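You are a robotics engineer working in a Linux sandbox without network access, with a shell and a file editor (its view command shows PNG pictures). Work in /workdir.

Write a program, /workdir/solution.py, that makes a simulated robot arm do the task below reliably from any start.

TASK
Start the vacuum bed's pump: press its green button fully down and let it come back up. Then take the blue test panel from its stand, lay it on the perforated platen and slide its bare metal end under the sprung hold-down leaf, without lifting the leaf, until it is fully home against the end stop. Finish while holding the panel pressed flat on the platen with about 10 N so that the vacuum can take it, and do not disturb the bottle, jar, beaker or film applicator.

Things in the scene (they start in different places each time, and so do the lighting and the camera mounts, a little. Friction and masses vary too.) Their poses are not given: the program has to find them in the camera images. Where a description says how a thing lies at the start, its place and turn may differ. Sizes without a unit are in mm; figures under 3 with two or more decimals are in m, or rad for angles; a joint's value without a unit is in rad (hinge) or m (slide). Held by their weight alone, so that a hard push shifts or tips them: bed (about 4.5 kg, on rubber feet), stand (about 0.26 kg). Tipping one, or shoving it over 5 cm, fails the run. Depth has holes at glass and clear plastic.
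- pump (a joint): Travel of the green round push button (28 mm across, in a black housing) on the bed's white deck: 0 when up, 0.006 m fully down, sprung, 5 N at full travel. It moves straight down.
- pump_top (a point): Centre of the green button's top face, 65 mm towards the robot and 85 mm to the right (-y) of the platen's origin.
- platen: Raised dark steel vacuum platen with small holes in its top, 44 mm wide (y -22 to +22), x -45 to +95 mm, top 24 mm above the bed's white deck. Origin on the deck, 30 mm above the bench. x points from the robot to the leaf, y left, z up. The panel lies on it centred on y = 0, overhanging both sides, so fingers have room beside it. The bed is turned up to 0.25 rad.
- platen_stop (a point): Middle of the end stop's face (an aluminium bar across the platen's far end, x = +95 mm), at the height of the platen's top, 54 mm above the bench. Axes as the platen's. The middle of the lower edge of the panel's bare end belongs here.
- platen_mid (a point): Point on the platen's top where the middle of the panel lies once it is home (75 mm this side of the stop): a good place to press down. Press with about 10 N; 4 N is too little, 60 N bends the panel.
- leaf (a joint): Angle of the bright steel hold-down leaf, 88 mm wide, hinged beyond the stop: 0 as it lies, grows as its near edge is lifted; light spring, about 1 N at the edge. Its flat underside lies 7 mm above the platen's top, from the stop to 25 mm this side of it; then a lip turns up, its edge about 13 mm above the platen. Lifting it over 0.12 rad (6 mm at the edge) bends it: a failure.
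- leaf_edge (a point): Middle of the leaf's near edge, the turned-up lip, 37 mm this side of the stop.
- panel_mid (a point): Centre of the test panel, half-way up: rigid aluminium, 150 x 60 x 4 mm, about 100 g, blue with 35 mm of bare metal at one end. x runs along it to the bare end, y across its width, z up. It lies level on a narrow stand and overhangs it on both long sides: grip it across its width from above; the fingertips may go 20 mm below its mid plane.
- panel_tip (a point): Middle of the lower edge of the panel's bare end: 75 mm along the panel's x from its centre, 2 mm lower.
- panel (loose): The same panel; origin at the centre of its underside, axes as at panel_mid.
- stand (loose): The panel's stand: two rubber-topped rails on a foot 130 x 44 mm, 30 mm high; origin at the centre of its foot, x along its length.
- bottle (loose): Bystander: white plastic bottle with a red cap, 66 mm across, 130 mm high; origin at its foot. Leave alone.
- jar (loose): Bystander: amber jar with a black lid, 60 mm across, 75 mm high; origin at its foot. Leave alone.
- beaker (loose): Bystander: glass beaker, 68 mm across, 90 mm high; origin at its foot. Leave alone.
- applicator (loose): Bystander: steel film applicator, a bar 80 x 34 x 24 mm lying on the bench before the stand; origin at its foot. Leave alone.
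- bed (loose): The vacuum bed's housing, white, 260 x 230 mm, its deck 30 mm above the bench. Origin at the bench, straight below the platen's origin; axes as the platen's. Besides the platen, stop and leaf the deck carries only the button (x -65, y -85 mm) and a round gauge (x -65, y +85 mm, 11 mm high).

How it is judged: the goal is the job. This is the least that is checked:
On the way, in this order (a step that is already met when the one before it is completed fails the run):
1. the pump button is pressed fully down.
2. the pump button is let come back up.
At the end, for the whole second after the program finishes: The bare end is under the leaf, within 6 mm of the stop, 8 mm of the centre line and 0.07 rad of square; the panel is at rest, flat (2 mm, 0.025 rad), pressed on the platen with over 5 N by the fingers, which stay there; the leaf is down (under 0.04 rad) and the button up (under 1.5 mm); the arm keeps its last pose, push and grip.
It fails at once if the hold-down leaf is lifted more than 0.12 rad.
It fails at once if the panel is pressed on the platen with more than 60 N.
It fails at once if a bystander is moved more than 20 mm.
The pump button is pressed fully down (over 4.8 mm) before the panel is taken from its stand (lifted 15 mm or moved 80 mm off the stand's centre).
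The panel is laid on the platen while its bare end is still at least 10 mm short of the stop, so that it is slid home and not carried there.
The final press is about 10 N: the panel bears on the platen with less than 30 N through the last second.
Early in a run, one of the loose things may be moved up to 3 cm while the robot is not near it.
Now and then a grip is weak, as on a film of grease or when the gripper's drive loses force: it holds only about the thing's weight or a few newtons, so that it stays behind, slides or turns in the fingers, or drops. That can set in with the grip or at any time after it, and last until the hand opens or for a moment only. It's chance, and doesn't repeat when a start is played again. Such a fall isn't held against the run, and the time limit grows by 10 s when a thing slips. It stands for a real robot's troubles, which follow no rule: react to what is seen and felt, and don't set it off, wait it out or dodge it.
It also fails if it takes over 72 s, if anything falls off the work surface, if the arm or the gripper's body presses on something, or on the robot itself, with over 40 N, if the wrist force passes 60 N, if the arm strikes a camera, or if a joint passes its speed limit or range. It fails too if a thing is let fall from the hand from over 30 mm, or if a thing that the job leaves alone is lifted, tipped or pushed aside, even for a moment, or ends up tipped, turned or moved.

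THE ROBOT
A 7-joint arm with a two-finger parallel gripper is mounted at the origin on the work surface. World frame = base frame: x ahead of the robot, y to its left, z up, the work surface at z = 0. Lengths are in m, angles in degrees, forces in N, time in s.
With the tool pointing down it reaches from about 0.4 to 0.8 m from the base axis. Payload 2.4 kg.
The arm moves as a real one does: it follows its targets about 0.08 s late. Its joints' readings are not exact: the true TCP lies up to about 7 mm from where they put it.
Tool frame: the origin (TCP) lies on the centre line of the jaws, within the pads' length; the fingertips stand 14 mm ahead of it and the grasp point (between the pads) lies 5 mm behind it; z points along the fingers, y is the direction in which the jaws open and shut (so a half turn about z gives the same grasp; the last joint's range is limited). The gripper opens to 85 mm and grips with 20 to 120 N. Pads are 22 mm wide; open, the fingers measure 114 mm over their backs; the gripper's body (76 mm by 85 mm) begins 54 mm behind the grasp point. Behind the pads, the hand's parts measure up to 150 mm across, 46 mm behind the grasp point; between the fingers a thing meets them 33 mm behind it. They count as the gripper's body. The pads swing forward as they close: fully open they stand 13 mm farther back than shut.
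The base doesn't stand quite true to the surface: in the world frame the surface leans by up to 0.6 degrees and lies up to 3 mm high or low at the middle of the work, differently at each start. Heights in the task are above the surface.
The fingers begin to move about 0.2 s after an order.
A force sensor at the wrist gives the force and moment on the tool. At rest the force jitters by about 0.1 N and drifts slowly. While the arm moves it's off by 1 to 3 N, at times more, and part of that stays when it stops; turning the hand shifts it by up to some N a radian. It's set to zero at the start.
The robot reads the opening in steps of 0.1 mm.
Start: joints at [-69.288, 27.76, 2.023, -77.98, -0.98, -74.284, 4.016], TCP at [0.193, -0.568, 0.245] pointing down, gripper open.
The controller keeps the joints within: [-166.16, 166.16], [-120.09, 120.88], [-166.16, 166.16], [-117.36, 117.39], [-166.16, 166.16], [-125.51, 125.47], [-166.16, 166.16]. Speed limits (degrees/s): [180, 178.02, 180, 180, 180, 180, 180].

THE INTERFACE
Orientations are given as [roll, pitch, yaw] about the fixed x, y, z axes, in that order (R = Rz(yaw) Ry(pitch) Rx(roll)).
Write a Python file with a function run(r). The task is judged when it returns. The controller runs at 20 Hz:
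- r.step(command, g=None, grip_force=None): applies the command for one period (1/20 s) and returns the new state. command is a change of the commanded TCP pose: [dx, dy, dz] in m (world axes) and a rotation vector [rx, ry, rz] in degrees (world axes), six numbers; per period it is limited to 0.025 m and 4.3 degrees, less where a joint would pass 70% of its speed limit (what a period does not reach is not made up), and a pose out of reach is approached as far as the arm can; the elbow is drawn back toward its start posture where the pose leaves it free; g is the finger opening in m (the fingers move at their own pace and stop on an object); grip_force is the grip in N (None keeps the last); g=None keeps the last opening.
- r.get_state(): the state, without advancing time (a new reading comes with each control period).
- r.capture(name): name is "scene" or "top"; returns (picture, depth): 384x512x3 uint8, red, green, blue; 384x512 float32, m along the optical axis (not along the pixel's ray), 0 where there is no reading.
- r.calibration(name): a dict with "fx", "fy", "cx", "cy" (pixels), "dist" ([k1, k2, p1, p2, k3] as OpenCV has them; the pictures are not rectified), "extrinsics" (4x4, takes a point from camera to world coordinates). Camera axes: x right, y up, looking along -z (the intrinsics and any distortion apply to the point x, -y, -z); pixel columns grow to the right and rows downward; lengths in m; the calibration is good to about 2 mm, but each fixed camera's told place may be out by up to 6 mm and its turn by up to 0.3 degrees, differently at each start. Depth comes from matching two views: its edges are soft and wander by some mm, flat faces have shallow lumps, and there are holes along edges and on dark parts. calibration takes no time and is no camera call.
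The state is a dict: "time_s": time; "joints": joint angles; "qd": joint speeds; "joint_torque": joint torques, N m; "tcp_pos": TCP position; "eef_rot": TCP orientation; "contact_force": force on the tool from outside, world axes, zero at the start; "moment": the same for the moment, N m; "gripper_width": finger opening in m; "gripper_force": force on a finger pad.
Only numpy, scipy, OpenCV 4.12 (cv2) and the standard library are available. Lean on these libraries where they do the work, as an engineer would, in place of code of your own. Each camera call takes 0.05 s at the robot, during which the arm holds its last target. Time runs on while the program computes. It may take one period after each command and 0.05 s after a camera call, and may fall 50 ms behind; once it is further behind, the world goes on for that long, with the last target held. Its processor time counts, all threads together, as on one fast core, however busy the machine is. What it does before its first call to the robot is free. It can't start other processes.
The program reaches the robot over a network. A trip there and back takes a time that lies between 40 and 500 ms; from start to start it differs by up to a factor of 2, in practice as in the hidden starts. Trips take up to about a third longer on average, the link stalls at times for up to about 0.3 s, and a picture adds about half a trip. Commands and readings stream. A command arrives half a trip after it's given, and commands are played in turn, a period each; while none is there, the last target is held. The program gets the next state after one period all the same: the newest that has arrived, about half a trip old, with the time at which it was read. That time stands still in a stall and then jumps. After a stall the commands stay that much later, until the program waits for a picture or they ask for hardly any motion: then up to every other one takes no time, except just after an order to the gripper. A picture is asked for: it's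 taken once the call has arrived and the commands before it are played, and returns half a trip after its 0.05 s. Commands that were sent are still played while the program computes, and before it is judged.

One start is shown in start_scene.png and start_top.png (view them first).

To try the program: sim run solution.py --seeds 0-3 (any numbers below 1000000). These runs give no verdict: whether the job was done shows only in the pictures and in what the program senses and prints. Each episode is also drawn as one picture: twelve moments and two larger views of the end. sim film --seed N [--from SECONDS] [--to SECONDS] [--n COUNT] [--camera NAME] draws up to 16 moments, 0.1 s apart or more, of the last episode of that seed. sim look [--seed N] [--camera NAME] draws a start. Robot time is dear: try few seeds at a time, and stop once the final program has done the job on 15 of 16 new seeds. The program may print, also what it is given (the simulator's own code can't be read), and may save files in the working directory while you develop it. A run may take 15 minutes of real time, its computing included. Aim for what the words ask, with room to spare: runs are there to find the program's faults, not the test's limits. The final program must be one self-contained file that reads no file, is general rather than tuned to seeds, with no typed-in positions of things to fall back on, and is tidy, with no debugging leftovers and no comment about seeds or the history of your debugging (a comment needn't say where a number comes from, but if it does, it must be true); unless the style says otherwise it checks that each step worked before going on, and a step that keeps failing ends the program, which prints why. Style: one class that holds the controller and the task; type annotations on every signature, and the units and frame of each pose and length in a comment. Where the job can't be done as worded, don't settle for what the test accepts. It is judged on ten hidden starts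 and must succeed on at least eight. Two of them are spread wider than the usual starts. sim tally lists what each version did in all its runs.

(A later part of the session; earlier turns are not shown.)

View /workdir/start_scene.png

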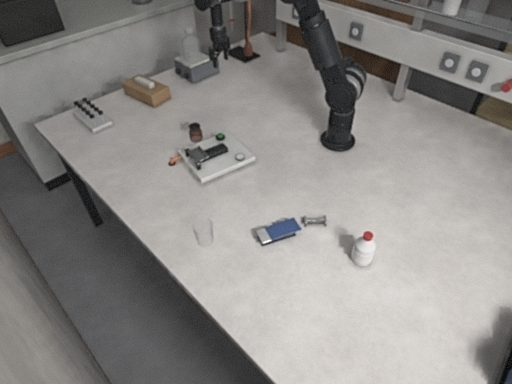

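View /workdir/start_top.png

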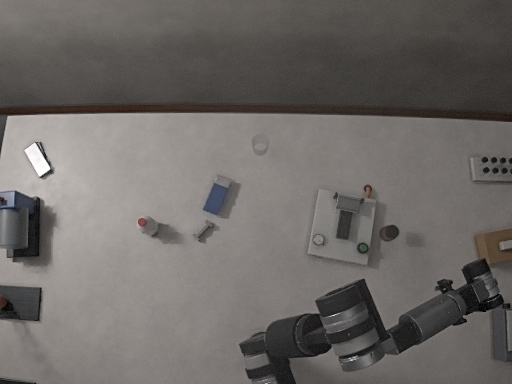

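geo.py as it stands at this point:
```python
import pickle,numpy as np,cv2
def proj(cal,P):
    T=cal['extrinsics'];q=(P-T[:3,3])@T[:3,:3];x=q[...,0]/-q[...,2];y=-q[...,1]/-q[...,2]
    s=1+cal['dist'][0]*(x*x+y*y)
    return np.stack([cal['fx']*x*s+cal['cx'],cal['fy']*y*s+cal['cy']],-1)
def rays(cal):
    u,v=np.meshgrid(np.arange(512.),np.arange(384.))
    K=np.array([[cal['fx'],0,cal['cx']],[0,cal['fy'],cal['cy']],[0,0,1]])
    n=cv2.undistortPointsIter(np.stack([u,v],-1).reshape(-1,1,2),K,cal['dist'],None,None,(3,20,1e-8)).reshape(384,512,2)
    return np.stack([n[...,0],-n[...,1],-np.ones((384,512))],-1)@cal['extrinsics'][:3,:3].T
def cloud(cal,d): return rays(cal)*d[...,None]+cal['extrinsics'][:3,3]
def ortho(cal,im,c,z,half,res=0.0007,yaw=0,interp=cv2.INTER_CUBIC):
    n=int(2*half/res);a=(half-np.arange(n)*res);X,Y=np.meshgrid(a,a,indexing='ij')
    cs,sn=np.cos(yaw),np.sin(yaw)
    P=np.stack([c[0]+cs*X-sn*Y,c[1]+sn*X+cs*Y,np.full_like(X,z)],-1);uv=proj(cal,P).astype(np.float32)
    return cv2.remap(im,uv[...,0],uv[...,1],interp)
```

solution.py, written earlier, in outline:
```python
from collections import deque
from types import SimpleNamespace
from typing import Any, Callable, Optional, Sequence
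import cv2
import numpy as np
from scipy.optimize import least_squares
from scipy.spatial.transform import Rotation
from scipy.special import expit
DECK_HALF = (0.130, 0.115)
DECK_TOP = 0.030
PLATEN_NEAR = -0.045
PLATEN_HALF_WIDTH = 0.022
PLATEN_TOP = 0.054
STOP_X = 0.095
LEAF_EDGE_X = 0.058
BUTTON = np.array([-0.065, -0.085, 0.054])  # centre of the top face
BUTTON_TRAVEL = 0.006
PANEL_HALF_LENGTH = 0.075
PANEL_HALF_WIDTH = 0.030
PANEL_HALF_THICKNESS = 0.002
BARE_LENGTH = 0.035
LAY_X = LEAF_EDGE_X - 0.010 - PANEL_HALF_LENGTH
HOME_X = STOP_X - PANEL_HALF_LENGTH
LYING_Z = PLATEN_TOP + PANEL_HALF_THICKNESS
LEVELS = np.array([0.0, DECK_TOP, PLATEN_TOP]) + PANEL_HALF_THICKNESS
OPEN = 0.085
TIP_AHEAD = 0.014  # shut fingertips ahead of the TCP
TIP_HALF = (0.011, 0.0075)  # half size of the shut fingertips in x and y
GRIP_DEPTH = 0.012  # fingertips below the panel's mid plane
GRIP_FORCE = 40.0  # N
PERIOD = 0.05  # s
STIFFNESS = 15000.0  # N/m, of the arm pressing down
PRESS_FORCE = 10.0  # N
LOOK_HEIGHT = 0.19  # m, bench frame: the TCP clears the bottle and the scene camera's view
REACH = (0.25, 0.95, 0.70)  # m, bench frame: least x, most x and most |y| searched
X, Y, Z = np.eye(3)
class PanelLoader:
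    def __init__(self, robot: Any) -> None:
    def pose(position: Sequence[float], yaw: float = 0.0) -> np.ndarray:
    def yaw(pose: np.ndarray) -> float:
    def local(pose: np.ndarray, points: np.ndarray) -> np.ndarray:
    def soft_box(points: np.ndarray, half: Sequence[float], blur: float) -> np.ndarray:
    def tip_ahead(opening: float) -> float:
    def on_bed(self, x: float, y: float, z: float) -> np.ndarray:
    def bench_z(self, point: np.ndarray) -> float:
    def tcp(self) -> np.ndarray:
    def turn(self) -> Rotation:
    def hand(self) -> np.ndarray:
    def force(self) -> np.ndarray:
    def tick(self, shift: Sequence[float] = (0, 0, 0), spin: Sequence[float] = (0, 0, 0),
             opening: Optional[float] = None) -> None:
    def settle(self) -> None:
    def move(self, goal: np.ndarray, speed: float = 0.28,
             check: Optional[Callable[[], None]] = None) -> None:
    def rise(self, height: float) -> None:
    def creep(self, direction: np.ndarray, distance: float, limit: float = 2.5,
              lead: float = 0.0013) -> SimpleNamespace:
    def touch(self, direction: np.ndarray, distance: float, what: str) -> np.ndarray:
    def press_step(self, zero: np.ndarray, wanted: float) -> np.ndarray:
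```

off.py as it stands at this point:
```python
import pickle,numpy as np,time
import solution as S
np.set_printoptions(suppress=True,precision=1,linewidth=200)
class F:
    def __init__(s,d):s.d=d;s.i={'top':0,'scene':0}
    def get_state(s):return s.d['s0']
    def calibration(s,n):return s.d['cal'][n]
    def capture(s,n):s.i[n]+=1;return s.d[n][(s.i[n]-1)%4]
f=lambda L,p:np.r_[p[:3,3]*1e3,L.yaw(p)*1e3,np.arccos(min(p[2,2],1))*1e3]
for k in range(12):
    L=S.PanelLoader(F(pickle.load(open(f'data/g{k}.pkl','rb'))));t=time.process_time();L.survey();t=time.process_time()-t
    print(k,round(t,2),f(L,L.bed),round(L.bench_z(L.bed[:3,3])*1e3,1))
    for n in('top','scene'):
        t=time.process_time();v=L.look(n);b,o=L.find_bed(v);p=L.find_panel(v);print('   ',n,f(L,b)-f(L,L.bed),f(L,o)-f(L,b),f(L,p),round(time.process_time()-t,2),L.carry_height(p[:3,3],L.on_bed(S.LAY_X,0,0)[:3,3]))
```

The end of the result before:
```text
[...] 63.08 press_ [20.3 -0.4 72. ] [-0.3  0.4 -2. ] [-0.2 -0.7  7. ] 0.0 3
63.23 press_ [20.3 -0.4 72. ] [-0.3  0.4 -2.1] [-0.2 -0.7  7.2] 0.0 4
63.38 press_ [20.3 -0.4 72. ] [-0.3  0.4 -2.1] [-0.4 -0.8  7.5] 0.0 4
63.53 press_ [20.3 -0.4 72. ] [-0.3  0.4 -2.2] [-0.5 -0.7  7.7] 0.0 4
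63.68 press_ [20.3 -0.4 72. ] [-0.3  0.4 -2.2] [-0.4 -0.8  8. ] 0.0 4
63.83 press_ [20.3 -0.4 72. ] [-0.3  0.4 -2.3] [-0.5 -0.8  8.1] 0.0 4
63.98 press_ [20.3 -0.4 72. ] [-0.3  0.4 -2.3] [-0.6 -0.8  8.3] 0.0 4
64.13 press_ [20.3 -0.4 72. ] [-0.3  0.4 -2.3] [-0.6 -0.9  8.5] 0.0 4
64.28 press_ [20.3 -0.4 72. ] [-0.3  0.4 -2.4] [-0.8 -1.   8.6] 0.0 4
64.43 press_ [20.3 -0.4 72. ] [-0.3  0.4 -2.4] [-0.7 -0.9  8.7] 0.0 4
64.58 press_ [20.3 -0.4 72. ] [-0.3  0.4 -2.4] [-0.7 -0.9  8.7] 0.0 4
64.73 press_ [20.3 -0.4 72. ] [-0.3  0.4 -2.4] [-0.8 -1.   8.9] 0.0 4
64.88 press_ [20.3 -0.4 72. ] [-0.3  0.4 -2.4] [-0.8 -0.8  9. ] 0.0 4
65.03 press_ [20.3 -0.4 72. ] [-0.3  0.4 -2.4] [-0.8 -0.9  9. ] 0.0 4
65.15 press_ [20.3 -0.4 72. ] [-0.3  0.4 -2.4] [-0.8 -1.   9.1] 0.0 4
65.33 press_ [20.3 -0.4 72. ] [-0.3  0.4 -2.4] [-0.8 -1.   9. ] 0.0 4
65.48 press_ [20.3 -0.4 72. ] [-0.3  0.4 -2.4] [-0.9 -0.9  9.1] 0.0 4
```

```bash
cd /workdir; cat > v4.py <<'E'
from geo import *
d=pickle.load(open('data/r17325_14157.pkl','rb'))
print([(round(p[0],1),p[1],p[2]) for p in d['pics']])
S=[p[3][0] for p in d['pics'] if p[2]=='scene']
ims=[np.mean(S[i:i+2],0).astype(np.uint8)[150:300,170:370,::-1] for i in range(0,len(S),2)]
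ims=[cv2.resize(i,None,fx=3,fy=3,interpolation=cv2.INTER_CUBIC) for i in ims]
cv2.imwrite('t.png',np.vstack([np.hstack(ims[:3]),np.hstack(ims[3:6])]))
# free-size fit of the blue patch
import solution as So
from scipy.optimize import least_squares
exec(open('off.py').read().split('for k in')[0])
for k in range(0,12,2):
    L=S.PanelLoader(F(pickle.load(open(f'data/g{k}.pkl','rb'))));L.survey()
    for n in('top','scene'):
        v=L.look(n,4);p=L.find_panel(v)@L.pose((-.0175,0,0));m=np.linalg.norm(v.points-p[:3,3],axis=-1)<.1
        q=L.local(p,L.on_plane(v.camera,m,p));b=(v.rgb[...,2]-v.rgb[...,0])[m]
        r=least_squares(lambda a:a[0]+a[1]*L.soft_box(q-[a[2],a[3],0],a[4:6],a[6])-b,[0,50,0,0,.0575,.03,.002],x_scale=[1e4,1e4,1,1,1,1,1]).x
        print(k,n,r[:2],r[2:]*1e3)
E
python3 v4.py
```

View /workdir/t.png

```text
[(0.0, 'survey', 'top'), (0.0, 'survey', 'top'), (0.0, 'survey', 'scene'), (0.0, 'survey', 'scene'), (4.4, 'feel_bed', 'scene'), (4.4, 'feel_bed', 'scene'), (27.7, 'extra', 'scene'), (27.7, 'extra', 'scene'), (27.7, 'look_at_panel', 'scene'), (27.7, 'look_at_panel', 'scene'), (30.1, 'look_at_panel', 'scene'), (30.1, 'look_at_panel', 'scene'), (42.9, 'look_at_panel', 'scene'), (42.9, 'look_at_panel', 'scene'), (53.9, 'look_at_panel', 'scene'), (53.9, 'look_at_panel', 'scene')]
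0 top [-6.7 50.4] [ 0.1 -0.1 57.7 29.9  4.9]
0 scene [-2.2 50. ] [ 0.3  0.1 56.7 31.   6.4]
2 top [-1.8 39.6] [ 0.  -0.1 57.3 29.1  4.9]
2 scene [-2.4 46.5] [ 0.3  0.1 56.1 30.9  6.3]
4 top [-5.8 53.4] [ 0.2 -0.1 57.8 29.7  5.1]
4 scene [-8.9 73.7] [ 0.2  0.1 57.7 30.3  5.8]
6 top [-2.2 29.2] [ 0.1 -0.1 57.8 29.6  4.9]
6 scene [-3.  41.9] [ 0.3  0.1 56.1 29.2  6.2]
8 top [-6.3 44.1] [ 0.5 -0.1 58.3 29.5  5.3]
8 scene [-4.8 47.4] [ 0.6  0.1 58.1 29.7  6.9]
10 top [-6.  45.1] [ 0.5 -0.  58.8 30.   5.1]
10 scene [-3.4 52.2] [ 0.3  0.1 56.8 31.   7.3]
```

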